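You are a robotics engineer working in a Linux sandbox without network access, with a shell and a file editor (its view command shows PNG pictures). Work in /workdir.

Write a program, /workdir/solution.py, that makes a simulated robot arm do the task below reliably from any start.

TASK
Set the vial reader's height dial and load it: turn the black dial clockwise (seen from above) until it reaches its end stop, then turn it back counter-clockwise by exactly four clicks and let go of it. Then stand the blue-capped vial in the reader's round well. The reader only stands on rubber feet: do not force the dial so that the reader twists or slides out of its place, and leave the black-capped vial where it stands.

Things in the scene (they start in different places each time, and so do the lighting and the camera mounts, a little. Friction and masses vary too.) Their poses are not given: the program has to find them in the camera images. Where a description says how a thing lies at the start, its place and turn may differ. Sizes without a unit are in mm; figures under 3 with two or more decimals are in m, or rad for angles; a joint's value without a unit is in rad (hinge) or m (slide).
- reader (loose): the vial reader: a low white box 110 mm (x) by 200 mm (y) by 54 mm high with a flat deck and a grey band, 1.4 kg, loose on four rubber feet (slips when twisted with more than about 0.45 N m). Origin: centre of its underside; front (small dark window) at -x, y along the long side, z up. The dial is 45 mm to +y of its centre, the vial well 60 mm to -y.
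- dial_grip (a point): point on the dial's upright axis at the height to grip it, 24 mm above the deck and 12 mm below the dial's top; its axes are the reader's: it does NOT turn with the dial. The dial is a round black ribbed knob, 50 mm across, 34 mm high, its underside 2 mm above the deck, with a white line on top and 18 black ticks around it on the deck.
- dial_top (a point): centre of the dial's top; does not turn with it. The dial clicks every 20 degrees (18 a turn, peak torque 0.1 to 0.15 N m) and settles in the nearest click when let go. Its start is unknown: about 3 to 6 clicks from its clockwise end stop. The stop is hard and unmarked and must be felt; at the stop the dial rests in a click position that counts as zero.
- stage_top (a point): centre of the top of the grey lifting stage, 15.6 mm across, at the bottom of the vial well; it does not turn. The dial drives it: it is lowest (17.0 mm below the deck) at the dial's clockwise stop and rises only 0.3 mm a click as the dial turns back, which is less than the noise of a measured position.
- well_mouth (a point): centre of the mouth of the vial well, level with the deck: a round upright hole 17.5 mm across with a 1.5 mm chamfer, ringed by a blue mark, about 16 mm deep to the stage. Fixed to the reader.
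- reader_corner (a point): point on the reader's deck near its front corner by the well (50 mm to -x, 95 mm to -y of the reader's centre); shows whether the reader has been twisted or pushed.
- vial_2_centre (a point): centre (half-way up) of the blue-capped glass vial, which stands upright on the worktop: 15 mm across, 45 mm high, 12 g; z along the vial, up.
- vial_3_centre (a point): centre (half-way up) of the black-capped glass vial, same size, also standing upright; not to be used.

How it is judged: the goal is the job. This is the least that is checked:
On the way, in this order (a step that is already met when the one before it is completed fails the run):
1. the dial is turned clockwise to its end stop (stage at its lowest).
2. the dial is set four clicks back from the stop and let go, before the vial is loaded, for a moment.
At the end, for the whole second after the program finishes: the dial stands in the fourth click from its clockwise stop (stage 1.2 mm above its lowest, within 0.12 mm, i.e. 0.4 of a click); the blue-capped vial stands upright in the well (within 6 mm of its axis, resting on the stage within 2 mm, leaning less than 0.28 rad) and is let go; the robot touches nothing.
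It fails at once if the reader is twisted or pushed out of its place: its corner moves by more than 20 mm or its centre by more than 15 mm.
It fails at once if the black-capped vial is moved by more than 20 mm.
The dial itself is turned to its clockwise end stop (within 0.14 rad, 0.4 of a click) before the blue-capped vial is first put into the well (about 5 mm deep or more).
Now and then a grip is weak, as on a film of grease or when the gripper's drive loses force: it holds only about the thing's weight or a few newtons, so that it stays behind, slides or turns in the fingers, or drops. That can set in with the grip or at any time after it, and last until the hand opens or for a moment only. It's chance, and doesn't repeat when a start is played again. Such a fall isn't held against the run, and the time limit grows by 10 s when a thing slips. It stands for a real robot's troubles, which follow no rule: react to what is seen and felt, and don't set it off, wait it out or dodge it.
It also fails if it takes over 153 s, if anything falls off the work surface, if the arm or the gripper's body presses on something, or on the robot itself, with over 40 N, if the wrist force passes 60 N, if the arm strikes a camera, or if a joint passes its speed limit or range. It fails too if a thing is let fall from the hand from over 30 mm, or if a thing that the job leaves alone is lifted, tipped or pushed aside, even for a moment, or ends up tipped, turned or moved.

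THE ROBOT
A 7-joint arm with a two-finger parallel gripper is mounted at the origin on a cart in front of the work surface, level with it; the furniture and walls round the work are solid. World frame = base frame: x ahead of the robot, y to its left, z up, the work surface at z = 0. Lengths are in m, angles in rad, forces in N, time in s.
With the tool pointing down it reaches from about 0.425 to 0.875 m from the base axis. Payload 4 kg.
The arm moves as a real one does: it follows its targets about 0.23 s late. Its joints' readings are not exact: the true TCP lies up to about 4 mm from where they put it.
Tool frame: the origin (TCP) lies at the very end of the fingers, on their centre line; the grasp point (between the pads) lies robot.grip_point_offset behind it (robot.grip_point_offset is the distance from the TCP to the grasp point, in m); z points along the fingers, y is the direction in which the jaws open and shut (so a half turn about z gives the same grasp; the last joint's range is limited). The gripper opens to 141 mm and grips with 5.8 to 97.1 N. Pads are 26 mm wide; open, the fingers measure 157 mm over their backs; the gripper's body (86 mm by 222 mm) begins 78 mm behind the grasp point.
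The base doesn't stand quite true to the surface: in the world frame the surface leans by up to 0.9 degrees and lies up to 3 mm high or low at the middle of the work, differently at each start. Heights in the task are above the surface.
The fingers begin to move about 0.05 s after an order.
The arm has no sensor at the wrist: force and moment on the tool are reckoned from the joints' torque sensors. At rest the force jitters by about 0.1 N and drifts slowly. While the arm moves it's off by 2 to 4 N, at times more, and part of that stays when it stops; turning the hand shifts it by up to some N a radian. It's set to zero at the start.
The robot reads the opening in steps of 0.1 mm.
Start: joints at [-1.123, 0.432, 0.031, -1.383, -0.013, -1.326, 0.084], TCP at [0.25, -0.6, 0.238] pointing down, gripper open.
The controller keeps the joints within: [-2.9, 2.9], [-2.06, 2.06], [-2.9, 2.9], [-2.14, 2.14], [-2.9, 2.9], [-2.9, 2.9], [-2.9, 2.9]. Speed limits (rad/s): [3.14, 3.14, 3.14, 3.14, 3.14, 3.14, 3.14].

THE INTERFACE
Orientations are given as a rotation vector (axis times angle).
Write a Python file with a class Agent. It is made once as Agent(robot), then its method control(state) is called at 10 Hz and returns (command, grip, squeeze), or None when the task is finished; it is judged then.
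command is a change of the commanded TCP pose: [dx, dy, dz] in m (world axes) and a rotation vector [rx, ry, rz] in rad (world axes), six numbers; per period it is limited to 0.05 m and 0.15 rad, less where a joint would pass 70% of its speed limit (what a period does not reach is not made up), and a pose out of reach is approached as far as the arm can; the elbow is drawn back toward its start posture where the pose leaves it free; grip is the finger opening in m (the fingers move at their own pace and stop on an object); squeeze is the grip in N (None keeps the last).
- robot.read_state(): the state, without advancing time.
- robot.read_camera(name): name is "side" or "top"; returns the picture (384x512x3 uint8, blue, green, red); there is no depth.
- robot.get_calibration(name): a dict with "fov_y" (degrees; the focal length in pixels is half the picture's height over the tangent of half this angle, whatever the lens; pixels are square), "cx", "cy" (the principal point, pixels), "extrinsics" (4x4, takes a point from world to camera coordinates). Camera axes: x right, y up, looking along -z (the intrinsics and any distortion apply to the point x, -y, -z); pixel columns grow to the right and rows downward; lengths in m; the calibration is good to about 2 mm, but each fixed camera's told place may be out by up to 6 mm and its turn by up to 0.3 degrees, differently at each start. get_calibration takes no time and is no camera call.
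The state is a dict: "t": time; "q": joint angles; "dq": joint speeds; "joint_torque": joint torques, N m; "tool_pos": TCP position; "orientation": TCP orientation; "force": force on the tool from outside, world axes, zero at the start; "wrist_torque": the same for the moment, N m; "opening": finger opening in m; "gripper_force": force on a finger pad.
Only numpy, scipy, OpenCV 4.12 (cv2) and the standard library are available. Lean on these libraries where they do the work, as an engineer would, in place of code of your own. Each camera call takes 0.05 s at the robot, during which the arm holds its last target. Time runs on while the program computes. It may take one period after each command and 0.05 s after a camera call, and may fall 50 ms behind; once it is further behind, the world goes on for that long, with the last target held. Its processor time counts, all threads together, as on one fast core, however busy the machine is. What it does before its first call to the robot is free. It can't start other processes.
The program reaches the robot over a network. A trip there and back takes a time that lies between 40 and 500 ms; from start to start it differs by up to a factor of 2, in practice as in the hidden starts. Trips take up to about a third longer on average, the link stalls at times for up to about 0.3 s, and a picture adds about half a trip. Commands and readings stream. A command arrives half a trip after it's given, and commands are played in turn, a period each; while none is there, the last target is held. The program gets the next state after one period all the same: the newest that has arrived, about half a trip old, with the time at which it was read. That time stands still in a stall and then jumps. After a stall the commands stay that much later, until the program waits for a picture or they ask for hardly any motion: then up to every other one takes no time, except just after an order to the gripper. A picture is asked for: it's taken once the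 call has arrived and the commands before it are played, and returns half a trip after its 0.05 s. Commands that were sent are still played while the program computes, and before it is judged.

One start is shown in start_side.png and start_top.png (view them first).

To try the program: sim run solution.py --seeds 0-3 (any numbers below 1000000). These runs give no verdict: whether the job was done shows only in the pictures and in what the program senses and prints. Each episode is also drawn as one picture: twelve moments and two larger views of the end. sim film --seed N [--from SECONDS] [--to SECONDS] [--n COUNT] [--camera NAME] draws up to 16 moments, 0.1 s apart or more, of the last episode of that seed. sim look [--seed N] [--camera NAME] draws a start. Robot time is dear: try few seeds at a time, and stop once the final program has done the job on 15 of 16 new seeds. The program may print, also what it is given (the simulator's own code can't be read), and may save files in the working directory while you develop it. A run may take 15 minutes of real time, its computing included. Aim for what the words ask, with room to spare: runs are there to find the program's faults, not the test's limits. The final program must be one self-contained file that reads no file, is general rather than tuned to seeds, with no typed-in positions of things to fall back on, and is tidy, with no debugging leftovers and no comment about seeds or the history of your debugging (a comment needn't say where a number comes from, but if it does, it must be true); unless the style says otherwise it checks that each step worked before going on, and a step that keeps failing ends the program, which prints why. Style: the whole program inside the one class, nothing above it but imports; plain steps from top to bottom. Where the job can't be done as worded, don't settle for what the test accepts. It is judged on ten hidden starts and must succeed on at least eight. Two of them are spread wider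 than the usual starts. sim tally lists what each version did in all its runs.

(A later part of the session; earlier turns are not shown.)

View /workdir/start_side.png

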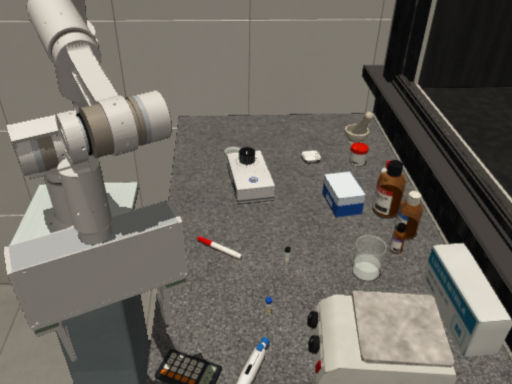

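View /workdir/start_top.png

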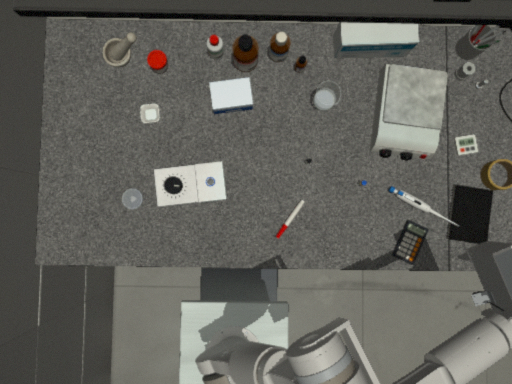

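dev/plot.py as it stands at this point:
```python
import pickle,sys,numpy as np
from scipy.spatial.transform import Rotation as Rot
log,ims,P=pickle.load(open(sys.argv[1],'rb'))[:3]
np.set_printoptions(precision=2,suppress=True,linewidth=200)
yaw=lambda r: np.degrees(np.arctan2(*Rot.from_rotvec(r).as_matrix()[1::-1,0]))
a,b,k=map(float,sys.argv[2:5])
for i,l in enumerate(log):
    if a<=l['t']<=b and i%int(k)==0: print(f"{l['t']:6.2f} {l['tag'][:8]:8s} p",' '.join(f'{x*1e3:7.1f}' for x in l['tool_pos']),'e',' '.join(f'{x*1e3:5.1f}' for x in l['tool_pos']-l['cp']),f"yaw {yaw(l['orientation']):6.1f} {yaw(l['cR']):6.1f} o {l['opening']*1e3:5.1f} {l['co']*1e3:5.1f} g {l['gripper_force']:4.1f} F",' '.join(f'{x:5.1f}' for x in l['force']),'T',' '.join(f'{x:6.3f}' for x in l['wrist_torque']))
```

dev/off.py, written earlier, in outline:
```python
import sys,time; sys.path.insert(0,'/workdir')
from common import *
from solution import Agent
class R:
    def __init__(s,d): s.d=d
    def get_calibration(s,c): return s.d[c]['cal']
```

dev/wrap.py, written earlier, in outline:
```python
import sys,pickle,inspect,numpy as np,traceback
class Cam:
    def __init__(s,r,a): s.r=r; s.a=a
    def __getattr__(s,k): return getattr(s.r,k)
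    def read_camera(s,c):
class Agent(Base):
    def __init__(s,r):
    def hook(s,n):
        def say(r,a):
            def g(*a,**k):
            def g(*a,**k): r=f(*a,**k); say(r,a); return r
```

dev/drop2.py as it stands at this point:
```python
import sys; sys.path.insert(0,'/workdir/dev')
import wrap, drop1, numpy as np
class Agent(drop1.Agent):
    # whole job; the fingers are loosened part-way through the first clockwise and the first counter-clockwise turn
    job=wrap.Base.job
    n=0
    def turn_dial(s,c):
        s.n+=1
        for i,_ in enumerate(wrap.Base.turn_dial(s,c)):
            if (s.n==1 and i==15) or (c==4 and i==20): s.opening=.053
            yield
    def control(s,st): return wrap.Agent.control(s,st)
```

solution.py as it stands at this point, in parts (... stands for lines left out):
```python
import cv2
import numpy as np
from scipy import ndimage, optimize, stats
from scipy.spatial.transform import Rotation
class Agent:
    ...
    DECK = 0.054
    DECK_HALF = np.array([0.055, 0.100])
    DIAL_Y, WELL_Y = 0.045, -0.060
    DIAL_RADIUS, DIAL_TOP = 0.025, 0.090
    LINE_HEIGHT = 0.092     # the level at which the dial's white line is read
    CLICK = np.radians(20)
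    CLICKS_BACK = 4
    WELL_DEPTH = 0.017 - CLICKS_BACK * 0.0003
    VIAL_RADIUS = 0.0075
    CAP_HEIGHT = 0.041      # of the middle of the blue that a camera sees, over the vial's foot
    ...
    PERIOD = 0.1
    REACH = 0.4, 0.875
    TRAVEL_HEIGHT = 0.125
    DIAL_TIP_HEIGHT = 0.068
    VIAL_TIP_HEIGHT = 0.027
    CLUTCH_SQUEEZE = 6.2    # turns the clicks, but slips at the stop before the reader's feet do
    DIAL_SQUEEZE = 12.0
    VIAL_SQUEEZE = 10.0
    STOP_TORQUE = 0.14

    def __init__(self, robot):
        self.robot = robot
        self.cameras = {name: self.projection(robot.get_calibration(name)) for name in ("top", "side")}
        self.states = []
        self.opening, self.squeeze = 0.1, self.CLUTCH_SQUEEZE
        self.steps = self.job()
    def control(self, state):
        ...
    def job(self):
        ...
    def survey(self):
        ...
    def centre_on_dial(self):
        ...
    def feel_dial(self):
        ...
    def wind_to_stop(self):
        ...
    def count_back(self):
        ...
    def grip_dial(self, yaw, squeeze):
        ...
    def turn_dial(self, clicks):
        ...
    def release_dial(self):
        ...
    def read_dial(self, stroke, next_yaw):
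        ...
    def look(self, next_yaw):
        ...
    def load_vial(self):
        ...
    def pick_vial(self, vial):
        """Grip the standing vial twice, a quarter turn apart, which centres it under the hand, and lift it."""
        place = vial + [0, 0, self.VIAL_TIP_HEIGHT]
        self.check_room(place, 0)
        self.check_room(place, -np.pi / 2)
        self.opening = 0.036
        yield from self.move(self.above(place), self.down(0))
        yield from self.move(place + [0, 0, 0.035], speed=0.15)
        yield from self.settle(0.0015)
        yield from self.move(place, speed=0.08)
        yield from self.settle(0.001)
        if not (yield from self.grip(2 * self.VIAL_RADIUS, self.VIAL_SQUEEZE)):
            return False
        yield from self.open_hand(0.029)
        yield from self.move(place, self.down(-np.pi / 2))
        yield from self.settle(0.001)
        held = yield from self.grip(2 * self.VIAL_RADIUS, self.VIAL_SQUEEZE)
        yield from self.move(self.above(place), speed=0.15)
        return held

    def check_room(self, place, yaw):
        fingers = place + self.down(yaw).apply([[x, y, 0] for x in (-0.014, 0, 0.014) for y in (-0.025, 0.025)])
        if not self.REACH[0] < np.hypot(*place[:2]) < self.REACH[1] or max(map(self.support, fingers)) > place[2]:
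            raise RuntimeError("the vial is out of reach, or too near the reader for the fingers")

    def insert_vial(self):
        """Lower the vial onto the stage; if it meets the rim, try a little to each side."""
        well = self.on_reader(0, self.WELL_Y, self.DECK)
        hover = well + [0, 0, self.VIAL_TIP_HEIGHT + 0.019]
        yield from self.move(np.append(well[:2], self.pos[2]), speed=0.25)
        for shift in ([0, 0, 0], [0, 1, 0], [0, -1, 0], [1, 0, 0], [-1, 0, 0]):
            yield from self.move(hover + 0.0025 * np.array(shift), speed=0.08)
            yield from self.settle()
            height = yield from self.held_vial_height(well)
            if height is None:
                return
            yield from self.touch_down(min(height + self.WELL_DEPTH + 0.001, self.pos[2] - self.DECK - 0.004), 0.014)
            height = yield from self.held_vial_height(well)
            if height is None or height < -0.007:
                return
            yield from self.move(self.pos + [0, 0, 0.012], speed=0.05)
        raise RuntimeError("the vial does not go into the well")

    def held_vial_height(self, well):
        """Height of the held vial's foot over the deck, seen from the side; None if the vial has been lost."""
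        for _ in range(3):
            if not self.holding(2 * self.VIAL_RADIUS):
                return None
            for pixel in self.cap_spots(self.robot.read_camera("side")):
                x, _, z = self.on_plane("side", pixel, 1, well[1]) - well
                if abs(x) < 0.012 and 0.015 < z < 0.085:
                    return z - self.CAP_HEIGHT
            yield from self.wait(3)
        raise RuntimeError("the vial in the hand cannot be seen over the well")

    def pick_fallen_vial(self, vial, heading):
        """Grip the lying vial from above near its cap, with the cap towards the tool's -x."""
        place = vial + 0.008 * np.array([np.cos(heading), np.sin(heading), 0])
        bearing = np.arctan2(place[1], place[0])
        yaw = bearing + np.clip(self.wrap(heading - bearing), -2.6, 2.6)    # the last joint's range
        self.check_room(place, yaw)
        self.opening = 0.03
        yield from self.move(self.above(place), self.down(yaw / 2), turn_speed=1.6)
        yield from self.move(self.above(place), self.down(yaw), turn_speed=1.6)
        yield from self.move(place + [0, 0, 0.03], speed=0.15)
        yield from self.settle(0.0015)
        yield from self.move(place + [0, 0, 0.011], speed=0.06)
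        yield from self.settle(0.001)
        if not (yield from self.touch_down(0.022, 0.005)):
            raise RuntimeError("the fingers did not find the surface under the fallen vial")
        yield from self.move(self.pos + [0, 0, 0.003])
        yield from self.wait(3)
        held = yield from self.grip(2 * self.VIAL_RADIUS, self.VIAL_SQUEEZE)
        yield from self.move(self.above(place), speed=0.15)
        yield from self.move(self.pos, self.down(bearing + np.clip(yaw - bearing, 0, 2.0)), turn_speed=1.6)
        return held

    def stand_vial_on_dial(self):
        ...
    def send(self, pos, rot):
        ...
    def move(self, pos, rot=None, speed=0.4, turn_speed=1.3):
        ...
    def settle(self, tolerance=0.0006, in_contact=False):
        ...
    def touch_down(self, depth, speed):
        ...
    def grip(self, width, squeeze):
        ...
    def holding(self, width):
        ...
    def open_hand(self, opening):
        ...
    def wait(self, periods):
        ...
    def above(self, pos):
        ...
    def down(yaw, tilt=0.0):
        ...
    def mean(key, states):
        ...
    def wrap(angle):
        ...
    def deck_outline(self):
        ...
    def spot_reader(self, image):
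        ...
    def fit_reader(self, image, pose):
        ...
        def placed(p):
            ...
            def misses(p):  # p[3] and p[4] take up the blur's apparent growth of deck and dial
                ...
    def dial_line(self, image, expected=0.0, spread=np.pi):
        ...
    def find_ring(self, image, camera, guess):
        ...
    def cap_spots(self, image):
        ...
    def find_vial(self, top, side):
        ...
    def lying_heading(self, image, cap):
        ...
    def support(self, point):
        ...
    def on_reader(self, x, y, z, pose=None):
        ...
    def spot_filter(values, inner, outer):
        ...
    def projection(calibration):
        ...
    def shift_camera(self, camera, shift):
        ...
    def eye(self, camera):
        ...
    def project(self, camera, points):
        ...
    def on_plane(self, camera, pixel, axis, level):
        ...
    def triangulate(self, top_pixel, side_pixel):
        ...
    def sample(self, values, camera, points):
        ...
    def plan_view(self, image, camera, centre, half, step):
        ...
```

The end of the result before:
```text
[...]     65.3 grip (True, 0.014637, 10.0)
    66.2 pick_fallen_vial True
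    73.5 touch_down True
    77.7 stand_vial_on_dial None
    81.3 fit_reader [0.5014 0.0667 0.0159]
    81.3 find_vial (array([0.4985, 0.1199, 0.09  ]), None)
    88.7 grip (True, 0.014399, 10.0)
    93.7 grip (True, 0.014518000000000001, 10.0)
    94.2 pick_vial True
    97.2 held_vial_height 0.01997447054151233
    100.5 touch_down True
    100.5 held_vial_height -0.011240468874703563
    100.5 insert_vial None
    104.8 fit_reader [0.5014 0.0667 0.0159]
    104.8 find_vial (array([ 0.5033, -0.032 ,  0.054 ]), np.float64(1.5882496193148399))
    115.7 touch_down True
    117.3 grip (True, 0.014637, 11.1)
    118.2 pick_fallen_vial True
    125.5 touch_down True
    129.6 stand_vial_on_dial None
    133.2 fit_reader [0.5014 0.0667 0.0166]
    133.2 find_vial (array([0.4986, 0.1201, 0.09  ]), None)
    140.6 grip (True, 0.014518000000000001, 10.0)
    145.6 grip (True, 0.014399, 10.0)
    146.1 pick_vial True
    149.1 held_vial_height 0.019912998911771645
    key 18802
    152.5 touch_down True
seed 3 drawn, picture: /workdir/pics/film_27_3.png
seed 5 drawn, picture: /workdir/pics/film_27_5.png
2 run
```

```bash
cd /workdir; python3 dev/plot.py data/r_51528.pkl 85.5 88.4 1; echo; python3 dev/plot.py data/r_18802.pkl 99.4 102 1; cd dev; cat > v9.py <<'E'
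from off import *
d=pickle.load(open('../data/g_82456.pkl','rb')); a=Agent(R(d)); rows=[]
for k,t0,t1,w in ((51528,83,88,(.5506,-.018)),(18802,96,101,(.5023,.0067)),(89087,109,114,(.548,.005))):
    log,ims,P=pickle.load(open(f'../data/r_{k}.pkl','rb')); a.cameras=P; x,y=a.project('side',np.array([*w,.075])).astype(int)
    rows.append(np.hstack([cv2.resize(im[y-22:y+18,x-20:x+20],None,fx=10,fy=10,interpolation=cv2.INTER_CUBIC) for c,im,t,_ in ims if c=='side' and t0<t<t1]))
cv2.imwrite('../pics/z1.png',np.vstack(rows))
E
python3 v9.py
```

View /workdir/pics/z1.png

```text
 85.51 touch_do p   551.1   -14.0    98.0 e   0.5   0.0  10.6 yaw  -90.0  -90.0 o  14.5   5.0 g  6.4 F  -1.7  -1.4  -0.7 T -0.086  0.159 -0.018
 85.61 touch_do p   551.1   -14.0    96.8 e   0.5   0.0  10.8 yaw  -90.0  -90.0 o  14.5   5.0 g  6.4 F  -1.3  -1.5  -0.5 T -0.078  0.137  0.008
 85.68 touch_do p   551.0   -14.0    95.3 e   0.4   0.0  10.7 yaw  -90.0  -90.0 o  14.5   5.0 g  6.4 F  -0.6  -2.0  -1.2 T -0.104  0.078  0.042
 85.80 touch_do p   550.8   -14.1    93.1 e   0.2   0.0   9.9 yaw  -90.0  -90.0 o  14.5   5.0 g  6.4 F  -1.2  -1.3  -1.0 T -0.064  0.126  0.008
 85.91 touch_do p   550.7   -14.1    91.2 e   0.1  -0.0   9.4 yaw  -90.0  -90.0 o  14.5   5.0 g  6.4 F  -0.8  -0.7  -0.7 T -0.033  0.095  0.008
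 86.02 touch_do p   550.6   -14.1    89.4 e   0.0  -0.0   9.0 yaw  -90.0  -90.0 o  14.5   5.0 g  6.4 F  -0.7  -1.1  -0.1 T -0.079  0.092  0.015
 86.10 touch_do p   550.6   -14.1    88.2 e   0.0  -0.0   9.2 yaw  -90.0  -90.0 o  14.5   5.0 g  6.4 F  -1.0  -1.2  -0.6 T -0.059  0.129  0.005
 86.20 touch_do p   550.6   -14.1    86.7 e  -0.0  -0.0   9.1 yaw  -90.0  -90.0 o  14.5   5.0 g  6.4 F  -1.2  -0.6  -1.6 T  0.013  0.119  0.009
 86.31 touch_do p   550.6   -14.1    85.2 e  -0.0  -0.0   9.0 yaw  -90.0  -90.0 o  14.5   5.0 g  6.4 F  -0.9  -0.6  -1.1 T -0.008  0.108  0.024
 86.39 touch_do p   550.6   -14.1    84.0 e  -0.0  -0.0   9.2 yaw  -90.0  -90.0 o  14.5   5.0 g  6.4 F  -0.9  -0.5  -0.7 T -0.022  0.115  0.020
 86.42 touch_do p   550.6   -14.1    83.7 e  -0.0  -0.0  10.3 yaw  -90.0  -90.0 o  14.5   5.0 g  6.4 F  -1.2  -0.3  -0.5 T -0.021  0.130 -0.018
 86.62 touch_do p   550.6   -14.1    80.9 e  -0.0  -0.0   8.9 yaw  -90.0  -90.0 o  14.5   5.0 g  6.4 F  -2.1  -1.5  -1.1 T -0.060  0.194  0.001
 86.70 touch_do p   550.7   -14.2    79.9 e   0.1  -0.2   9.3 yaw  -90.0  -90.0 o  14.5   5.0 g  6.4 F  -1.8  -1.4  -0.6 T -0.096  0.149 -0.012
 86.78 touch_do p   550.7   -14.2    79.0 e   0.1  -0.2   9.8 yaw  -90.0  -90.0 o  14.5   5.0 g  6.4 F  -1.4  -1.7   0.0 T -0.110  0.122 -0.015
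 86.92 touch_do p   550.8   -14.3    77.6 e   0.2  -0.3   8.9 yaw  -90.0  -90.0 o  14.5   5.0 g 10.0 F  -1.9  -1.7   2.4 T -0.173  0.235 -0.021
 87.01 touch_do p   550.8   -15.0    77.3 e   0.2  -0.9   0.0 yaw  -90.0  -90.0 o  14.5   5.0 g 10.0 F  -1.6  -2.1   6.8 T -0.302  0.210 -0.003
 87.12          p   550.8   -15.6    76.5 e   0.2  -1.5  -0.7 yaw  -90.0  -90.0 o  14.5  36.0 g 10.0 F  -1.1  -2.7   7.9 T -0.400  0.183  0.027
 87.80          p   550.7   -17.2    72.9 e   0.1  -3.1  -4.3 yaw  -90.1  -90.0 o  14.5  36.0 g 10.0 F   2.5  -3.8   2.1 T -0.503 -0.615  0.065
 87.90          p   549.8   -16.0    73.6 e  -0.8  -1.9  -3.6 yaw  -90.2  -90.0 o  14.5  36.0 g 10.0 F   1.6  -4.3  -0.2 T -0.577 -0.485  0.060
 88.00          p   548.4   -14.2    74.3 e  -2.1  -0.2  -2.9 yaw  -90.2  -90.0 o  14.5  36.0 g 10.0 F  -0.7  -0.8  -0.9 T  0.125  0.114  0.047
 88.11          p   548.2   -12.6    74.9 e  -2.4   1.5  -2.3 yaw  -90.0  -90.0 o  16.2  36.0 g  0.0 F  -0.7   0.1  -2.6 T  0.100  0.080  0.011
 88.20          p   549.0   -11.5    75.6 e  -1.6   2.6  -1.6 yaw  -89.8  -90.0 o  26.5  36.0 g  0.0 F  -0.6  -1.2  -1.9 T -0.018  0.112  0.024
 88.30          p   549.7   -10.4    76.3 e  -0.9   3.6  -8.4 yaw  -89.7  -90.0 o  34.7  36.0 g  0.0 F  -0.6  -0.3  -2.5 T  0.103  0.094  0.047
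 88.35          p   549.9   -10.9    76.6 e  -0.7   3.2 -24.6 yaw  -89.8  -90.0 o  35.6  36.0 g  0.0 F  -0.8  -0.9  -2.8 T  0.046  0.086  0.023

 99.52 touch_do p   502.5    10.8    91.8 e   0.1   0.0  12.8 yaw  -90.2  -90.0 o  14.5   5.0 g 10.0 F   2.5  -0.8   0.2 T -0.173 -0.859 -0.429
 99.61 touch_do p   502.4    10.8    90.3 e   0.1   0.0  12.7 yaw  -90.2  -90.0 o  14.5   5.0 g 10.0 F   3.3  -0.3   0.5 T  0.015 -1.118 -0.424
 99.73 touch_do p   502.4    10.7    88.5 e   0.1  -0.1  12.3 yaw  -90.2  -90.0 o  14.5   5.0 g 10.0 F   2.8   0.5   0.6 T  0.265 -1.001 -0.240
 99.85 touch_do p   502.4    10.7    86.8 e   0.0  -0.1  12.0 yaw  -90.2  -90.0 o  14.5   5.0 g 10.0 F   2.6   0.7   0.2 T  0.307 -0.899 -0.168
 99.94 touch_do p   502.4    10.7    85.5 e   0.0  -0.1  12.1 yaw  -90.2  -90.0 o  14.5   5.0 g 10.0 F   2.7   0.5   0.8 T  0.311 -1.024 -0.236
100.05 touch_do p   502.4    10.7    84.0 e   0.0  -0.1  12.0 yaw  -90.2  -90.0 o  14.5   5.0 g 10.0 F   3.1   0.1   1.1 T  0.238 -1.209 -0.335
100.15 touch_do p   502.4    10.7    82.6 e   0.0  -0.1  12.0 yaw  -90.2  -90.0 o  14.5   5.0 g 10.0 F   4.1  -0.1   1.3 T  0.169 -1.506 -0.488
100.24 touch_do p   502.4    10.6    81.3 e   0.0  -0.1  12.1 yaw  -90.2  -90.0 o  14.5   5.0 g 10.0 F   3.0  -0.2   1.4 T  0.174 -1.197 -0.365
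100.35 touch_do p   502.4    10.6    79.8 e   0.1  -0.1  12.0 yaw  -90.2  -90.0 o  14.5   5.0 g 10.0 F   2.4  -0.6   0.3 T -0.118 -0.799 -0.389
100.44 touch_do p   502.7    10.2    79.3 e   0.3  -0.6   0.0 yaw  -90.2  -90.0 o  14.4   5.0 g 10.0 F   0.5  -1.7   9.0 T -0.309 -0.367 -0.335
100.55          p   503.5     9.2    78.5 e   1.2  -1.5  -0.7 yaw  -90.3  -90.0 o  14.5  36.0 g 10.0 F   0.4  -0.8  11.2 T  0.105 -0.445 -0.111
101.47          p   500.6     9.2    75.5 e  -1.8  -1.5  -3.8 yaw  -90.4  -90.0 o  14.6  36.0 g 10.0 F   1.5  -1.8  -0.7 T -0.550 -0.435 -0.465
101.59          p   501.6    12.2    77.4 e  -0.7   1.4  -1.9 yaw  -90.1  -90.0 o  14.6  36.0 g 10.0 F   1.2  -1.9  -0.2 T -0.574 -0.360 -0.446
101.69          p   502.2    12.2    78.3 e  -0.2   1.5  -1.0 yaw  -90.1  -90.0 o  14.6  36.0 g 10.0 F   1.6  -2.0  -0.5 T -0.564 -0.482 -0.503
101.80          p   502.3    12.2    78.8 e  -0.1   1.5  -0.5 yaw  -90.1  -90.0 o  14.6  36.0 g 10.0 F   1.1  -1.8  -0.1 T -0.458 -0.377 -0.381
101.89          p   502.4    12.3    79.0 e   0.0   1.6  -0.3 yaw  -90.1  -90.0 o  14.6  36.0 g 10.0 F   1.3  -1.9  -0.6 T -0.603 -0.332 -0.454
102.00          p   502.4    12.0    79.1 e   0.0   1.3  -0.1 yaw  -90.1  -90.0 o  15.6  36.0 g  0.0 F   0.9  -1.5  -0.6 T -0.526 -0.205 -0.385
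```

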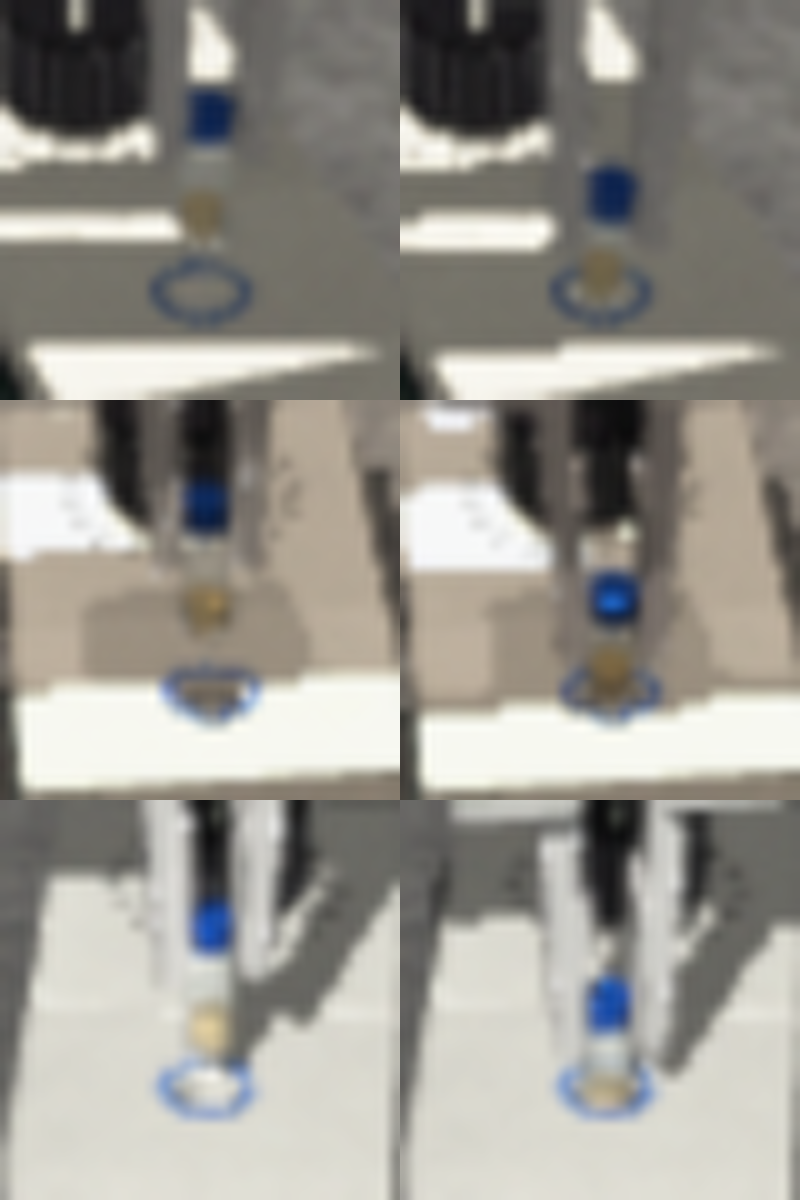

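```bash
cd /workdir; python3 - <<'E'
s=open('/workdir/solution.py').read()
def between(a,b,new):
    global s
    i=s.index(a); j=s.index(b,i); s=s[:i]+new+s[j:]
def rep(a,b):
    global s
    assert a in s,a
    s=s.replace(a,b)
rep("    VIAL_SQUEEZE = 10.0\n","    VIAL_SQUEEZE = 10.0\n    LOADING_SQUEEZE = 28.0  # keeps the vial from pivoting in the pads if it meets the well's rim\n")
rep('''        held = yield from self.grip(2 * self.VIAL_RADIUS, self.VIAL_SQUEEZE)
        yield from self.move(self.above(place), speed=0.15)
        return held

    def check_room''','''        held = yield from self.grip(2 * self.VIAL_RADIUS, self.VIAL_SQUEEZE)
        self.squeeze = self.LOADING_SQUEEZE
        yield from self.move(self.above(place), speed=0.15)
        return held

    def check_room''')
between('    def insert_vial','    def held_vial_height','''    def insert_vial(self):
        """Lower the vial into the well; if it meets the rim, try again a little to one side."""
        well = self.on_reader(0, self.WELL_Y, self.DECK)
        hover = well + [0, 0, self.VIAL_TIP_HEIGHT + 0.019]
        yield from self.move(np.append(well[:2], self.pos[2]), speed=0.25)
        shifts = [np.array(shift) * 0.0028 for shift in ([0, 0, 0], [0, 1, 0], [0, -1, 0], [1, 0, 0], [-1, 0, 0])]
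        while shifts:
            yield from self.move(hover + shifts.pop(0), speed=0.08)
            yield from self.settle()
            height = yield from self.held_vial_height(well)
            if height is None:
                return
            at_mouth = self.pos[2] - height     # the tips' height when the vial's foot is level with the deck
            yield from self.move(self.pos - [0, 0, max(height - 0.004, 0)], speed=0.03)
            yield from self.touch_down(self.pos[2] - max(at_mouth - self.WELL_DEPTH, self.DECK + 0.004), 0.006)
            if self.pos[2] < at_mouth - 0.008:
                height = yield from self.held_vial_height(well)
                if height is None or height < -0.007:
                    return
            yield from self.wait(4)
            drawn = (self.states[-1]["tool_pos"] - self.pos) * [0.5, 1, 0]  # the chamfer draws the hand inwards
            shifts.sort(key=lambda shift: -shift @ drawn)
            yield from self.move(self.pos + [0, 0, 0.012], speed=0.05)
        raise RuntimeError("the vial does not go into the well")

''')
open('/workdir/solution.py','w').write(s)
E
cat > dev/miss.py <<'E'
import sys; sys.path.insert(0,'/workdir/dev')
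import wrap, drop1, numpy as np
class Agent(drop1.Agent):
    def control(s,st): return wrap.Agent.control(s,st)
    def insert_vial(s):
        e=[[0,.004],[0,-.0045],[.004,0]][s.key%3]; print('error',e)
        s.reader[:2]+=e; yield from wrap.Base.insert_vial(s)
E
sim run dev/miss.py --seeds 3,5,14 | grep -v "feel\|fit_r\|grip"
```

```text
seed 3: ran (68.88 s)
  peaks (forces smoothed over 0.04 s; joint_speed as a share of its limit): {'wrist_N': 16.29, 'joint_speed': 0.44}
  printed:
    22.1 centre_on_dial [0.5345 0.0397 0.2711]
    24.9 find_vial (array([ 0.4586, -0.2549, -0.    ]), None)
    38.5 pick_vial True
    error [0, 0.004]
    41.6 held_vial_height 0.014172950012706437
    44.8 touch_down True
    47.2 held_vial_height 0.012133804817445387
    50.6 touch_down True
    53.0 held_vial_height 0.014664165388711042
    56.1 touch_down True
    58.4 held_vial_height 0.014657075215038534
    61.5 touch_down True
    63.5 held_vial_height 0.016248364988623115
    66.4 touch_down True
    Gave up: the vial does not go into the well
    key 51528
seed 5: ran (77.71 s, 0.05 s of it while the program computed)
  peaks (forces smoothed over 0.04 s; joint_speed as a share of its limit): {'wrist_N': 27.78, 'joint_speed': 0.44}
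  printed:
    26.2 centre_on_dial [0.5014 0.0667 0.0154]
    28.9 find_vial (array([ 0.5914, -0.3166, -0.    ]), None)
    45.8 pick_vial True
    error [0, -0.0045]
    49.7 held_vial_height 0.013984877124065237
    53.0 touch_down True
    55.3 held_vial_height 0.015565564251868363
    58.5 touch_down True
    60.7 held_vial_height 0.01726643881413334
    63.6 touch_down True
    66.0 held_vial_height 0.015650744271912792
    69.2 touch_down True
    71.5 held_vial_height 0.014052773474317187
    75.0 touch_down True
    Gave up: the vial does not go into the well
    key 18802
seed 14: ran (62.82 s)
  peaks (forces smoothed over 0.04 s; joint_speed as a share of its limit): {'wrist_N': 19.79, 'joint_speed': 0.47}
  printed:
    23.1 centre_on_dial [ 0.4619 -0.0219  0.4361]
    25.8 find_vial (array([ 0.5333, -0.3382, -0.    ]), None)
    41.0 pick_vial True
    error [0, -0.0045]
    44.5 held_vial_height 0.01884182272572485
    48.0 touch_down True
    50.2 held_vial_height 0.021853287941256273
    55.8 touch_down True
    55.8 held_vial_height -0.014602872599981415
    55.8 insert_vial None
    59.9 find_vial (array([ 0.4865, -0.0784,  0.0382]), None)
    Done: the dial is set and the vial is loaded.
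    key 65923
seed 3 drawn, picture: /workdir/pics/film_30_3.png
seed 5 drawn, picture: /workdir/pics/film_30_5.png
seed 14 drawn, picture: /workdir/pics/film_30_14.png
3 run
```

```bash
cd /workdir; python3 dev/plot.py data/r_51528.pkl 43.5 52 2 | cut -c1-150; echo; python3 dev/plot.py data/r_18802.pkl 52 60 2| cut -c1-150; cd dev; python3 - <<'E'
s=open('v9.py').read()
s=s.replace("((51528,83,88,(.5506,-.018)),(18802,96,101,(.5023,.0067)),(89087,109,114,(.548,.005)))","((51528,40,70,(.5506,-.018)),(18802,48,78,(.5023,.0067)))").replace("fx=10,fy=10","fx=8,fy=8")
exec(s)
E
```

View /workdir/pics/z1.png

```text
 43.58 touch_do p   550.6   -14.1    88.4 e   0.0  -0.1   4.0 yaw  -90.0  -90.0 o  13.8   5.0 g 28.0 F  -1.3  -1.4  -0.3 T -0.083  0.138  0.005
 43.77 touch_do p   550.6   -14.1    87.2 e  -0.0  -0.0   4.0 yaw  -90.0  -90.0 o  13.8   5.0 g 28.0 F  -2.0  -1.4  -1.0 T -0.060  0.180 -0.029
 43.98 touch_do p   550.6   -14.1    85.9 e  -0.0  -0.0   3.9 yaw  -90.0  -90.0 o  13.8   5.0 g 28.0 F  -1.6  -1.4  -0.8 T -0.068  0.158 -0.030
 44.17 touch_do p   550.6   -14.1    84.7 e  -0.0  -0.0   3.9 yaw  -90.0  -90.0 o  13.8   5.0 g 28.0 F  -1.6  -1.1  -0.9 T -0.061  0.146 -0.011
 44.38 touch_do p   550.6   -14.1    83.5 e  -0.0  -0.0   3.8 yaw  -90.0  -90.0 o  13.8   5.0 g 28.0 F  -1.3  -1.3  -0.6 T -0.076  0.141 -0.000
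 44.58 touch_do p   550.7   -14.4    82.9 e   0.0  -0.4   4.5 yaw  -90.0  -90.0 o  13.8   5.0 g 28.0 F  -2.2  -1.3   3.3 T -0.092  0.232 -0.023
 44.78 insert_v p   550.7   -15.3    82.6 e   0.0  -1.2  -0.2 yaw  -90.1  -90.0 o  13.8   5.0 g 28.0 F  -1.5  -0.7   8.3 T -0.032  0.250  0.012
 44.98 insert_v p   550.9   -16.9    82.1 e   0.2  -2.9  -0.7 yaw  -90.1  -90.0 o  13.8   5.0 g 28.0 F  -3.0  -1.0  10.7 T -0.024  0.436 -0.023
 45.17 insert_v p   551.2   -18.6    81.5 e   0.6  -4.6  -3.1 yaw  -90.3  -90.0 o  13.8   5.0 g 28.0 F  -2.0  -1.8   8.8 T -0.120  0.185 -0.021
 45.37 insert_v p   551.2   -18.6    81.5 e   0.6  -4.6 -11.3 yaw  -90.3  -90.0 o  13.8   5.0 g 28.0 F  -1.6  -1.7   8.5 T -0.106  0.146 -0.021
 45.58 insert_v p   551.2   -18.6    81.5 e   0.6  -3.2 -15.9 yaw  -90.3  -90.0 o  13.8   5.0 g 28.0 F  -1.6  -1.6   8.5 T -0.097  0.141 -0.012
 45.74 insert_v p   551.1   -18.5    81.7 e   0.4  -1.7 -18.3 yaw  -90.4  -90.0 o  13.8   5.0 g 28.0 F  -0.1  -0.6   4.4 T  0.065 -0.275 -0.027
 45.97 insert_v p   547.1   -17.3    86.4 e  -3.5  -0.5 -13.6 yaw  -90.3  -90.0 o  13.8   5.0 g 28.0 F  -0.8  -2.7  -3.4 T -0.057  0.087  0.055
 46.18 insert_v p   550.1   -15.8    94.9 e  -0.6   1.1  -5.1 yaw  -90.1  -90.0 o  13.8   5.0 g 28.0 F  -1.5  -2.0  -3.3 T -0.009  0.126  0.004
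 46.37 insert_v p   550.6   -15.0    98.6 e  -0.1   1.8  -1.4 yaw  -89.9  -90.0 o  13.8   5.0 g 28.0 F  -1.0  -1.5  -2.8 T -0.007  0.100  0.024
 46.58 insert_v p   550.6   -14.8    99.7 e  -0.0   2.0  -0.3 yaw  -89.8  -90.0 o  13.8   5.0 g 28.0 F  -0.5  -2.1  -2.9 T -0.029  0.072  0.058
 46.77 insert_v p   550.6   -15.3   100.0 e  -0.0   1.5  -0.0 yaw  -89.8  -90.0 o  13.8   5.0 g 28.0 F  -0.2  -1.9  -2.4 T -0.027  0.066  0.052
 46.98 insert_v p   550.6   -16.3   100.0 e  -0.0   0.6   0.0 yaw  -89.9  -90.0 o  13.8   5.0 g 28.0 F   0.0  -1.8  -2.4 T -0.039  0.023  0.056
 47.17 insert_v p   550.7   -16.9   100.0 e   0.0  -0.0   0.9 yaw  -90.0  -90.0 o  13.8   5.0 g 28.0 F   0.0  -1.3  -2.7 T  0.013  0.029  0.059
 47.89 insert_v p   550.8   -16.9   100.1 e   0.1  -0.0   5.4 yaw  -90.0  -90.0 o  13.8   5.0 g 28.0 F  -0.1  -1.6  -2.6 T -0.015  0.020  0.046
 48.12 insert_v p   550.8   -16.8   100.1 e   0.1  -0.0   8.2 yaw  -90.0  -90.0 o  13.8   5.0 g 28.0 F  -0.2  -1.6  -2.7 T -0.015  0.057  0.047
 48.31 touch_do p   550.9   -16.8   100.1 e   0.3   0.1   9.4 yaw  -90.0  -90.0 o  13.8   5.0 g 28.0 F  -0.4  -1.4  -2.7 T  0.002  0.079  0.053
 48.51 touch_do p   552.6   -16.8    98.4 e   2.0   0.0   8.9 yaw  -90.0  -90.0 o  13.8   5.0 g 28.0 F  -1.1  -0.5  -1.3 T  0.009  0.117 -0.004
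 48.70 touch_do p   551.3   -17.0    94.0 e   0.7  -0.1   5.7 yaw  -90.0  -90.0 o  13.8   5.0 g 28.0 F  -1.4  -1.1  -0.5 T -0.074  0.158 -0.022
 48.91 touch_do p   550.8   -17.0    91.4 e   0.2  -0.2   4.3 yaw  -90.0  -90.0 o  13.8   5.0 g 28.0 F  -1.2  -0.9  -0.9 T -0.049  0.140  0.002
 49.12 touch_do p   550.7   -17.0    89.8 e   0.1  -0.2   3.9 yaw  -90.0  -90.0 o  13.8   5.0 g 28.0 F  -0.3  -1.3  -1.2 T -0.063  0.063  0.044
 49.31 touch_do p   550.7   -17.1    88.6 e   0.0  -0.2   3.9 yaw  -90.0  -90.0 o  13.8   5.0 g 28.0 F  -0.6  -2.2  -1.0 T -0.129  0.086  0.037
 49.50 touch_do p   550.7   -17.1    87.4 e   0.0  -0.3   4.0 yaw  -90.0  -90.0 o  13.8   5.0 g 28.0 F  -0.3  -1.9  -0.3 T -0.130  0.069  0.041
 49.68 touch_do p   550.6   -16.9    86.3 e  -0.0  -0.1   4.0 yaw  -90.0  -90.0 o  13.8   5.0 g 28.0 F  -0.2  -2.1  -0.4 T -0.129  0.067  0.046
 49.90 touch_do p   550.6   -16.9    85.0 e  -0.0  -0.1   3.9 yaw  -90.0  -90.0 o  13.8   5.0 g 28.0 F  -0.3  -2.4  -0.5 T -0.150  0.075  0.055
 50.11 touch_do p   550.6   -16.9    83.7 e  -0.0  -0.0   3.9 yaw  -90.0  -90.0 o  13.8   5.0 g 28.0 F  -0.6  -2.3  -0.7 T -0.147  0.097  0.018
 50.32 touch_do p   550.6   -16.9    82.5 e  -0.0  -0.0   3.8 yaw  -90.0  -90.0 o  13.8   5.0 g 28.0 F  -0.9  -2.1  -1.0 T -0.101  0.114  0.027
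 50.52 touch_do p   550.7   -17.3    82.1 e   0.0  -0.4   0.0 yaw  -90.0  -90.0 o  13.8   5.0 g 28.0 F  -0.8  -2.2   4.2 T -0.136  0.136  0.046
 50.71 insert_v p   550.7   -18.4    81.6 e   0.0  -1.6  -0.4 yaw  -90.1  -90.0 o  13.8   5.0 g 28.0 F  -1.1  -1.3   8.2 T -0.002  0.191  0.040
 50.92 insert_v p   551.0   -20.0    80.9 e   0.3  -3.1  -1.2 yaw  -90.2  -90.0 o  13.8   5.0 g 28.0 F  -1.6  -1.5   7.7 T -0.029  0.169 -0.005
 51.11 insert_v p   551.0   -20.4    80.7 e   0.3  -3.6  -7.3 yaw  -90.3  -90.0 o  13.8   5.0 g 28.0 F  -0.5  -1.4   6.1 T -0.044  0.088  0.024
 51.31 insert_v p   551.0   -20.5    80.7 e   0.3  -3.7 -13.4 yaw  -90.3  -90.0 o  13.8   5.0 g 28.0 F  -0.5  -1.2   5.7 T  0.007  0.086  0.042
 51.50 insert_v p   551.0   -20.5    80.7 e  -2.5  -6.5 -19.3 yaw  -90.3  -90.0 o  13.8   5.0 g 28.0 F  -0.5  -1.1   5.7 T -0.007  0.070  0.018
 51.69 insert_v p   548.8   -20.1    82.1 e  -4.6  -6.0 -17.9 yaw  -90.3  -90.0 o  13.8   5.0 g 28.0 F  -1.1  -2.0  -2.5 T -0.050  0.095  0.002
 51.91 insert_v p   549.0   -18.4    90.4 e  -4.4  -4.4  -9.6 yaw  -90.2  -90.0 o  13.8   5.0 g 28.0 F  -1.0  -2.9  -3.2 T -0.076  0.082  0.056

 52.18 touch_do p   502.6     2.2    88.0 e   0.2   0.0   5.2 yaw  -90.0  -90.0 o  13.9   5.0 g 27.7 F   1.2   0.1   0.7 T  0.144 -0.545 -0.135
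 52.38 touch_do p   502.5     2.1    86.8 e   0.1   0.0   5.2 yaw  -90.0  -90.0 o  13.9   5.0 g 27.7 F   1.4  -0.9   0.4 T -0.190 -0.502 -0.310
 52.55 touch_do p   502.5     2.1    85.8 e   0.1  -0.0   5.4 yaw  -90.0  -90.0 o  13.9   5.0 g 27.7 F   1.6  -1.2   0.3 T -0.241 -0.615 -0.382
 52.72 touch_do p   502.5     2.1    85.0 e   0.1  -0.0   5.8 yaw  -90.0  -90.0 o  13.9   5.0 g 27.7 F   1.5  -0.8   2.3 T -0.200 -0.540 -0.342
 52.98 insert_v p   502.7     2.3    84.6 e   0.3   0.1  -0.2 yaw  -90.0  -90.0 o  13.8   5.0 g 27.8 F  -0.4  -0.3  10.5 T -0.124  0.008 -0.367
 53.15 insert_v p   502.9     2.4    84.4 e   0.5   0.2  -0.3 yaw  -90.0  -90.0 o  13.8   5.0 g 27.8 F  -1.5   0.7  16.3 T  0.144  0.279 -0.307
 53.38 insert_v p   504.1     2.5    84.0 e   1.7   0.4  -2.6 yaw  -89.9  -90.0 o  13.8   5.0 g 28.0 F  -1.1   1.1  22.3 T  0.292  0.017 -0.326
 53.54 insert_v p   504.9     2.5    83.7 e   2.5   0.4 -11.1 yaw  -89.8  -90.0 o  13.8   5.0 g 28.0 F   0.1   1.1  22.2 T  0.382 -0.327 -0.225
 53.78 insert_v p   504.9     2.5    83.8 e  -0.3   0.3 -16.2 yaw  -89.5  -90.0 o  13.8   5.0 g 28.0 F   1.0   0.9  19.8 T  0.389 -0.703 -0.258
 53.98 insert_v p   504.9     2.4    83.8 e  -0.2   0.3 -16.2 yaw  -89.5  -90.0 o  13.8   5.0 g 28.0 F   0.8   0.7  18.2 T  0.380 -0.716 -0.239
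 54.00 insert_v p   504.9     2.4    83.8 e  -0.2   0.3 -16.2 yaw  -89.5  -90.0 o  13.8   5.0 g 28.0 F   1.0   0.7  17.8 T  0.377 -0.735 -0.234
 54.38 insert_v p   498.5     1.7    87.8 e  -6.7  -0.4 -12.2 yaw  -89.8  -90.0 o  13.8   5.0 g 28.0 F   1.4  -0.5   0.4 T -0.011 -0.711 -0.317
 54.58 insert_v p   501.9     2.2    94.0 e  -3.3   0.1  -6.0 yaw  -89.9  -90.0 o  13.8   5.0 g 28.0 F   1.4  -0.0  -0.9 T -0.062 -0.338 -0.180
 54.77 insert_v p   503.8     2.5    97.7 e  -1.4   0.4  -2.3 yaw  -90.0  -90.0 o  13.8   5.0 g 28.0 F   1.9   0.1  -1.4 T -0.083 -0.336 -0.203
 54.84 insert_v p   504.4     2.6    98.7 e  -0.8   0.5  -1.3 yaw  -90.0  -90.0 o  13.8   5.0 g 28.0 F   2.2   0.5  -1.4 T  0.032 -0.440 -0.161
 55.16 insert_v p   505.1     2.3    99.9 e  -0.1   0.1  -0.1 yaw  -90.0  -90.0 o  13.8   5.0 g 28.0 F   1.7  -0.2  -1.4 T -0.175 -0.330 -0.241
 56.27 insert_v p   505.3     2.1   100.2 e   0.1  -0.1   3.2 yaw  -90.0  -90.0 o  13.8   5.0 g 28.0 F   1.7  -0.1  -1.6 T -0.187 -0.298 -0.214
 56.48 insert_v p   505.3     2.1   100.2 e   0.1  -0.1   8.7 yaw  -90.0  -90.0 o  13.8   5.0 g 28.0 F   1.7  -0.1  -1.5 T -0.171 -0.306 -0.208
 56.67 insert_v p   505.3     2.1   100.2 e   0.1  -0.1  11.7 yaw  -90.0  -90.0 o  13.8   5.0 g 28.0 F   1.6  -0.3  -1.5 T -0.199 -0.300 -0.246
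 56.88 touch_do p   505.3     2.1   100.2 e   0.1  -0.1  12.9 yaw  -90.0  -90.0 o  13.8   5.0 g 28.0 F   1.7  -0.3  -1.4 T -0.215 -0.309 -0.240
 57.06 touch_do p   505.8     2.1   100.1 e   0.6  -0.1  14.0 yaw  -90.0  -90.0 o  13.8   5.0 g 28.0 F   1.2  -0.2  -0.8 T -0.151 -0.238 -0.170
 57.21 touch_do p   508.0     2.2    96.9 e   2.8   0.1  12.1 yaw  -90.0  -90.0 o  13.8   5.0 g 28.0 F   2.1   0.2  -0.6 T  0.048 -0.528 -0.185
 57.45 touch_do p   506.2     2.3    90.5 e   1.0   0.1   6.9 yaw  -90.0  -90.0 o  13.8   5.0 g 28.0 F   2.7  -0.6   0.7 T -0.051 -0.988 -0.430
 57.65 touch_do p   505.6     2.1    88.1 e   0.4  -0.1   5.7 yaw  -90.0  -90.0 o  13.8   5.0 g 28.0 F   2.4   0.4   1.2 T  0.341 -1.002 -0.232
 57.82 touch_do p   505.4     2.1    86.9 e   0.2  -0.1   5.7 yaw  -90.0  -90.0 o  13.8   5.0 g 28.0 F   2.6  -0.3   0.9 T  0.059 -0.992 -0.356
 58.02 touch_do p   505.3     2.0    85.7 e   0.1  -0.1   5.6 yaw  -90.0  -90.0 o  13.8   5.0 g 28.0 F   2.1  -0.3   0.4 T  0.011 -0.760 -0.269
 58.27 touch_do p   505.3     2.2    84.2 e   0.1   0.0   5.4 yaw  -90.0  -90.0 o  13.8   5.0 g 28.0 F   2.3   0.1   2.1 T  0.097 -0.794 -0.299
 58.45 insert_v p   505.3     2.2    84.0 e   0.1   0.0  -0.1 yaw  -90.0  -90.0 o  13.8   5.0 g 28.0 F   2.3   0.7   8.1 T  0.188 -0.779 -0.301
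 58.67 insert_v p   505.4     2.2    83.9 e   0.2   0.0  -0.2 yaw  -90.0  -90.0 o  13.8   5.0 g 28.0 F   0.2   0.7  15.8 T  0.157 -0.215 -0.361
 58.86 insert_v p   505.6     2.2    83.7 e   0.4   0.0  -2.2 yaw  -90.0  -90.0 o  13.8   5.0 g 28.0 F  -2.3   1.1  22.3 T  0.223  0.378 -0.316
 59.05 insert_v p   505.9     2.2    83.6 e   0.7   0.1 -10.6 yaw  -90.1  -90.0 o  13.8   5.0 g 28.0 F  -2.2   1.3  26.0 T  0.289  0.358 -0.371
 59.26 insert_v p   505.7     2.2    83.7 e   1.9  -1.3 -14.4 yaw  -90.0  -90.0 o  13.8   5.0 g 28.0 F   0.2   1.2  23.9 T  0.303 -0.304 -0.400
 59.47 insert_v p   505.6     2.2    83.7 e   3.2  -2.7 -16.3 yaw  -90.0  -90.0 o  13.8   5.0 g 28.0 F   1.2   0.8  20.2 T  0.187 -0.520 -0.382
 59.65 insert_v p   505.5     2.2    83.9 e   3.1  -2.7 -16.1 yaw  -90.0  -90.0 o  13.8   5.0 g 28.0 F   2.1   0.0  11.4 T  0.057 -0.802 -0.355
 59.87 insert_v p   500.8     1.9    87.3 e  -1.6  -3.0 -12.7 yaw  -90.1  -90.0 o  13.8   5.0 g 28.0 F   1.8   0.9  -1.1 T  0.275 -0.653 -0.101
```

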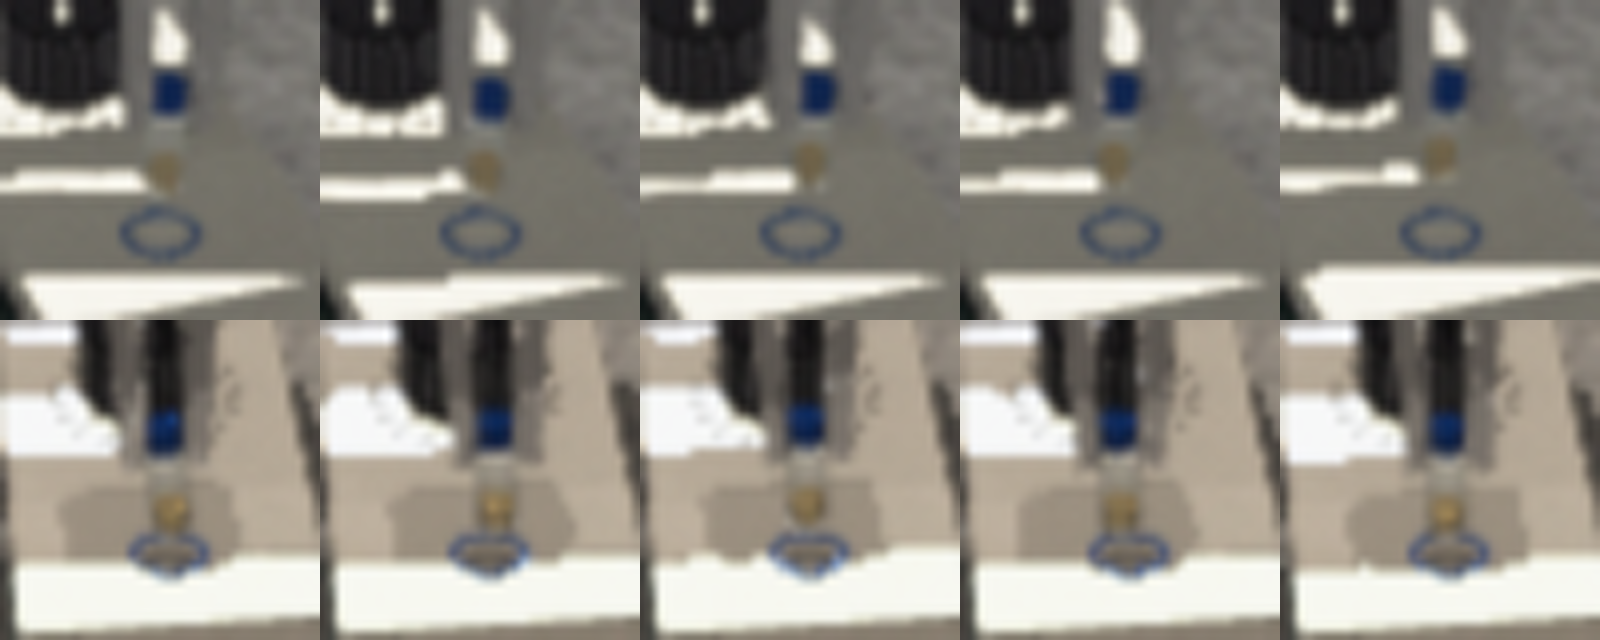

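```bash
cd /workdir; python3 dev/plot.py data/r_18802.pkl 62.8 65 2| cut -c1-150; python3 - <<'E'
import pickle,numpy as np,glob
np.set_printoptions(precision=1,suppress=True)
for f in glob.glob('/workdir/data/r_*'):
    log=pickle.load(open(f,'rb'))[0]
    held=np.array([abs(l['opening']-.0145)<.002 and l['gripper_force']>3 for l in log]); e=np.flatnonzero(np.diff(held.astype(int)))
    print(f[16:],[ (round(log[i]['t']),((log[i+int(not held[i])]['tool_pos']-log[i-8]['cp'])*1e3)[:2]) for i in e[:3]])
E
```

```text
 62.95 touch_do p   502.8     4.9    88.6 e   0.4  -0.0   6.7 yaw  -90.0  -90.0 o  13.8   5.0 g 28.0 F   2.6  -0.8   0.1 T -0.173 -0.858 -0.427
 63.15 touch_do p   502.5     5.0    86.4 e   0.2   0.1   5.7 yaw  -90.0  -90.0 o  13.8   5.0 g 28.0 F   2.2  -1.4   1.1 T -0.237 -0.887 -0.477
 63.35 touch_do p   502.5     5.1    85.0 e   0.1   0.1   5.5 yaw  -90.0  -90.0 o  13.8   5.0 g 28.0 F   1.8  -0.5   1.3 T  0.045 -0.807 -0.301
 63.54 touch_do p   502.5     5.0    84.1 e   0.1   0.1   0.0 yaw  -90.0  -90.0 o  13.8   5.0 g 28.0 F   1.4   0.2   4.3 T  0.247 -0.753 -0.219
 63.74 insert_v p   502.5     5.1    83.7 e   0.1   0.2  -0.3 yaw  -90.0  -90.0 o  13.8   5.0 g 28.0 F   1.3   0.6   9.8 T  0.257 -0.683 -0.301
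 63.92 insert_v p   502.7     5.2    83.4 e   0.3   0.3  -0.6 yaw  -90.1  -90.0 o  13.8   5.0 g 28.0 F   0.4   1.7  15.4 T  0.556 -0.440 -0.265
 64.13 insert_v p   503.0     5.4    83.1 e   0.6   0.4  -7.0 yaw  -90.3  -90.0 o  13.8   5.0 g 28.0 F  -1.4   2.7  21.6 T  0.734  0.119 -0.222
 64.35 insert_v p   503.0     5.4    83.0 e   0.6   0.5 -13.0 yaw  -90.3  -90.0 o  13.8   5.0 g 28.0 F  -1.2   2.5  21.1 T  0.686  0.024 -0.197
 64.55 insert_v p   502.7     5.4    83.1 e   3.1   3.2 -16.9 yaw  -90.3  -90.0 o  13.8   5.0 g 28.0 F   1.0   2.6  19.2 T  0.750 -0.544 -0.125
 64.75 insert_v p   502.6     5.4    83.2 e   3.0   3.2 -16.8 yaw  -90.3  -90.0 o  13.8   5.0 g 28.0 F   1.1   2.6  17.3 T  0.788 -0.558 -0.062
 64.94 insert_v p   501.8     5.2    84.1 e   2.2   3.1 -15.9 yaw  -90.3  -90.0 o  13.8   5.0 g 28.0 F   3.4   1.0   1.3 T  0.425 -0.956 -0.082
43317.pkl [(12, array([-0.2,  0.1])), (13, array([0.1, 0. ])), (17, array([0.1, 0. ]))]
83153.pkl [(67, array([-0.2,  0.1])), (68, array([-0.1, -0. ])), (72, array([-0., -0.]))]
94479.pkl [(104, array([-0.2, -0. ])), (105, array([-0.2, -0. ])), (110, array([-0.2, -0. ]))]
82456.pkl [(77, array([ 0., -0.])), (77, array([0., 0.])), (83, array([-0., -0.]))]
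18802.pkl [(39, array([ 0.1, -0. ])), (40, array([ 0.1, -0. ])), (45, array([0., 0.]))]
89087.pkl [(35, array([-0.3, -0. ])), (36, array([-0.2, -0.1])), (41, array([-0.2, -0.1]))]
91111.pkl [(70, array([-0.3,  0.3])), (71, array([ 0.1, -0. ])), (76, array([0.1, 0. ]))]
1095.pkl [(33, array([-0.2,  0.1])), (34, array([ 0.1, -0. ])), (38, array([0., 0.]))]
65923.pkl [(35, array([-0.2, -0. ])), (35, array([-0.2, -0.1])), (40, array([-0.2, -0.1]))]
51528.pkl [(33, array([-0.2,  0.1])), (33, array([-0., -0.])), (37, array([ 0., -0.]))]
87116.pkl [(70, array([-0.2,  0. ])), (70, array([ 0., -0.])), (75, array([ 0., -0.]))]
```

```bash
cd /workdir; python3 - <<'E'
s=open('/workdir/solution.py').read()
def between(a,b,new):
    global s
    i=s.index(a); j=s.index(b,i); s=s[:i]+new+s[j:]
def rep(a,b):
    global s
    assert a in s,a
    s=s.replace(a,b)
rep("# keeps the vial from pivoting in the pads if it meets the well's rim","# the vial pivots less in the pads if it meets the well's rim")
between('    def insert_vial','    def held_vial_height','''    def insert_vial(self):
        """Lower the vial into the well; if it meets the rim, try again a little to one side."""
        well = self.on_reader(0, self.WELL_Y, self.DECK)
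        hover = well + [0, 0, self.VIAL_TIP_HEIGHT + 0.019]
        yield from self.move(np.append(well[:2], self.pos[2]), speed=0.25)
        shifts = [np.zeros(3)] + [0.002 * np.array([np.sin(a), np.cos(a), 0]) for a in np.radians(range(0, 360, 60))]
        while shifts:
            yield from self.move(hover + shifts.pop(0), speed=0.08)
            yield from self.settle()
            height = yield from self.held_vial_height(well)
            if height is None:
                return
            at_mouth = self.pos[2] - height     # the tips' height when the vial's foot is level with the deck
            yield from self.move(self.pos - [0, 0, max(height - 0.003, 0)], speed=0.03)
            on_rim = yield from self.touch_down(self.pos[2] - at_mouth + 0.006, 0.004)
            if not on_rim:
                yield from self.touch_down(self.pos[2] - max(at_mouth - self.WELL_DEPTH, self.DECK + 0.004), 0.008)
                height = yield from self.held_vial_height(well)
                if height is None or height < -0.007:
                    return
            # Pressing on the rim draws the hand towards the well. Along the pads (y) the vial pivots and
            # its foot stays behind, so the hand has to keep most of that displacement.
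            yield from self.wait(5)
            drawn = self.states[-1]["tool_pos"] - self.pos
            hover[1] += np.sign(drawn[1]) * max(abs(drawn[1]) - 0.0005, 0)
            shifts.sort(key=lambda shift: -shift @ (drawn * [0.2, 1, 0]))
            yield from self.move(self.pos + [0, drawn[1], 0.012], speed=0.04)
        raise RuntimeError("the vial does not go into the well")

''')
open('/workdir/solution.py','w').write(s)
E
sed -i 's/e=\[\[0,.004\],\[0,-.0045\],\[.004,0\]\]\[s.key%3\]/e={51528:[0,.0026],18802:[0,-.0023],65923:[.0023,0],1095:[-.002,.0012]}[s.key]/' dev/miss.py
sim run dev/miss.py --seeds 3,5,14,2 | grep -v "feel\|fit_r\|grip"
```

```text
seed 3: ran (52.93 s)
  peaks (forces smoothed over 0.04 s; joint_speed as a share of its limit): {'wrist_N': 11.74, 'joint_speed': 0.44}
  printed:
    22.1 centre_on_dial [0.5345 0.0397 0.2711]
    24.9 find_vial (array([ 0.4586, -0.2549, -0.    ]), None)
    38.4 pick_vial True
    error [0, 0.0026]
    41.5 held_vial_height 0.013962081968230872
    45.5 touch_down False
    46.7 touch_down True
    46.7 held_vial_height -0.010506255112838009
    46.7 insert_vial None
    50.5 find_vial (array([ 0.552 , -0.0174,  0.0382]), None)
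    Done: the dial is set and the vial is loaded.
    key 51528
seed 5: ran (94.95 s)
  peaks (forces smoothed over 0.04 s; joint_speed as a share of its limit): {'wrist_N': 21.02, 'joint_speed': 0.44}
  printed:
    26.4 centre_on_dial [0.5014 0.0667 0.0154]
    29.1 find_vial (array([ 0.5914, -0.3166, -0.    ]), None)
    45.9 pick_vial True
    error [0, -0.0023]
    49.7 held_vial_height 0.014354737384030564
    53.3 touch_down True
    55.8 held_vial_height 0.01564643748330194
    59.3 touch_down True
    61.8 held_vial_height 0.013615730539254883
    65.5 touch_down True
    67.9 held_vial_height 0.015142033386311898
    71.4 touch_down True
    73.8 held_vial_height 0.014491369359363654
    77.4 touch_down True
    81.1 held_vial_height 0.015088624332119632
    84.7 touch_down True
    88.6 held_vial_height 0.01426481288409151
    92.0 touch_down True
    Gave up: the vial does not go into the well
    key 18802
seed 14: ran (64.3 s)
  peaks (forces smoothed over 0.04 s; joint_speed as a share of its limit): {'wrist_N': 9.35, 'joint_speed': 0.47}
  printed:
    23.1 centre_on_dial [ 0.4619 -0.0219  0.4361]
    25.8 find_vial (array([ 0.5333, -0.3382, -0.    ]), None)
    41.0 pick_vial True
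    error [0.0023, 0]
    44.5 held_vial_height 0.018535627172007157
    48.5 touch_down True
    50.8 held_vial_height 0.01832930927060214
    55.2 touch_down False
    57.2 touch_down False
    57.2 held_vial_height -0.014781538261694288
    57.2 insert_vial None
    61.4 find_vial (array([ 0.4874, -0.0769,  0.0382]), None)
    Done: the dial is set and the vial is loaded.
    key 65923
seed 2: ran (62.95 s, 0.07 s of it while the program computed)
  peaks (forces smoothed over 0.04 s; joint_speed as a share of its limit): {'wrist_N': 8.99, 'joint_speed': 0.43}
  printed:
    23.3 centre_on_dial [0.6214 0.0962 0.0039]
    26.0 find_vial (array([ 0.6201, -0.2616, -0.    ]), None)
    41.3 pick_vial True
    error [-0.002, 0.0012]
    44.8 held_vial_height 0.015591299439145695
    48.1 touch_down True
    50.4 held_vial_height 0.01456718645757002
    54.5 touch_down False
    56.3 touch_down False
    56.3 held_vial_height -0.0173690908022697
    56.3 insert_vial None
    60.3 find_vial (array([0.6219, 0.0369, 0.0382]), None)
    Done: the dial is set and the vial is loaded.
    key 1095
seed 2 drawn, picture: /workdir/pics/film_34_2.png
seed 3 drawn, picture: /workdir/pics/film_34_3.png
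seed 5 drawn, picture: /workdir/pics/film_34_5.png
seed 14 drawn, picture: /workdir/pics/film_34_14.png
4 run
```

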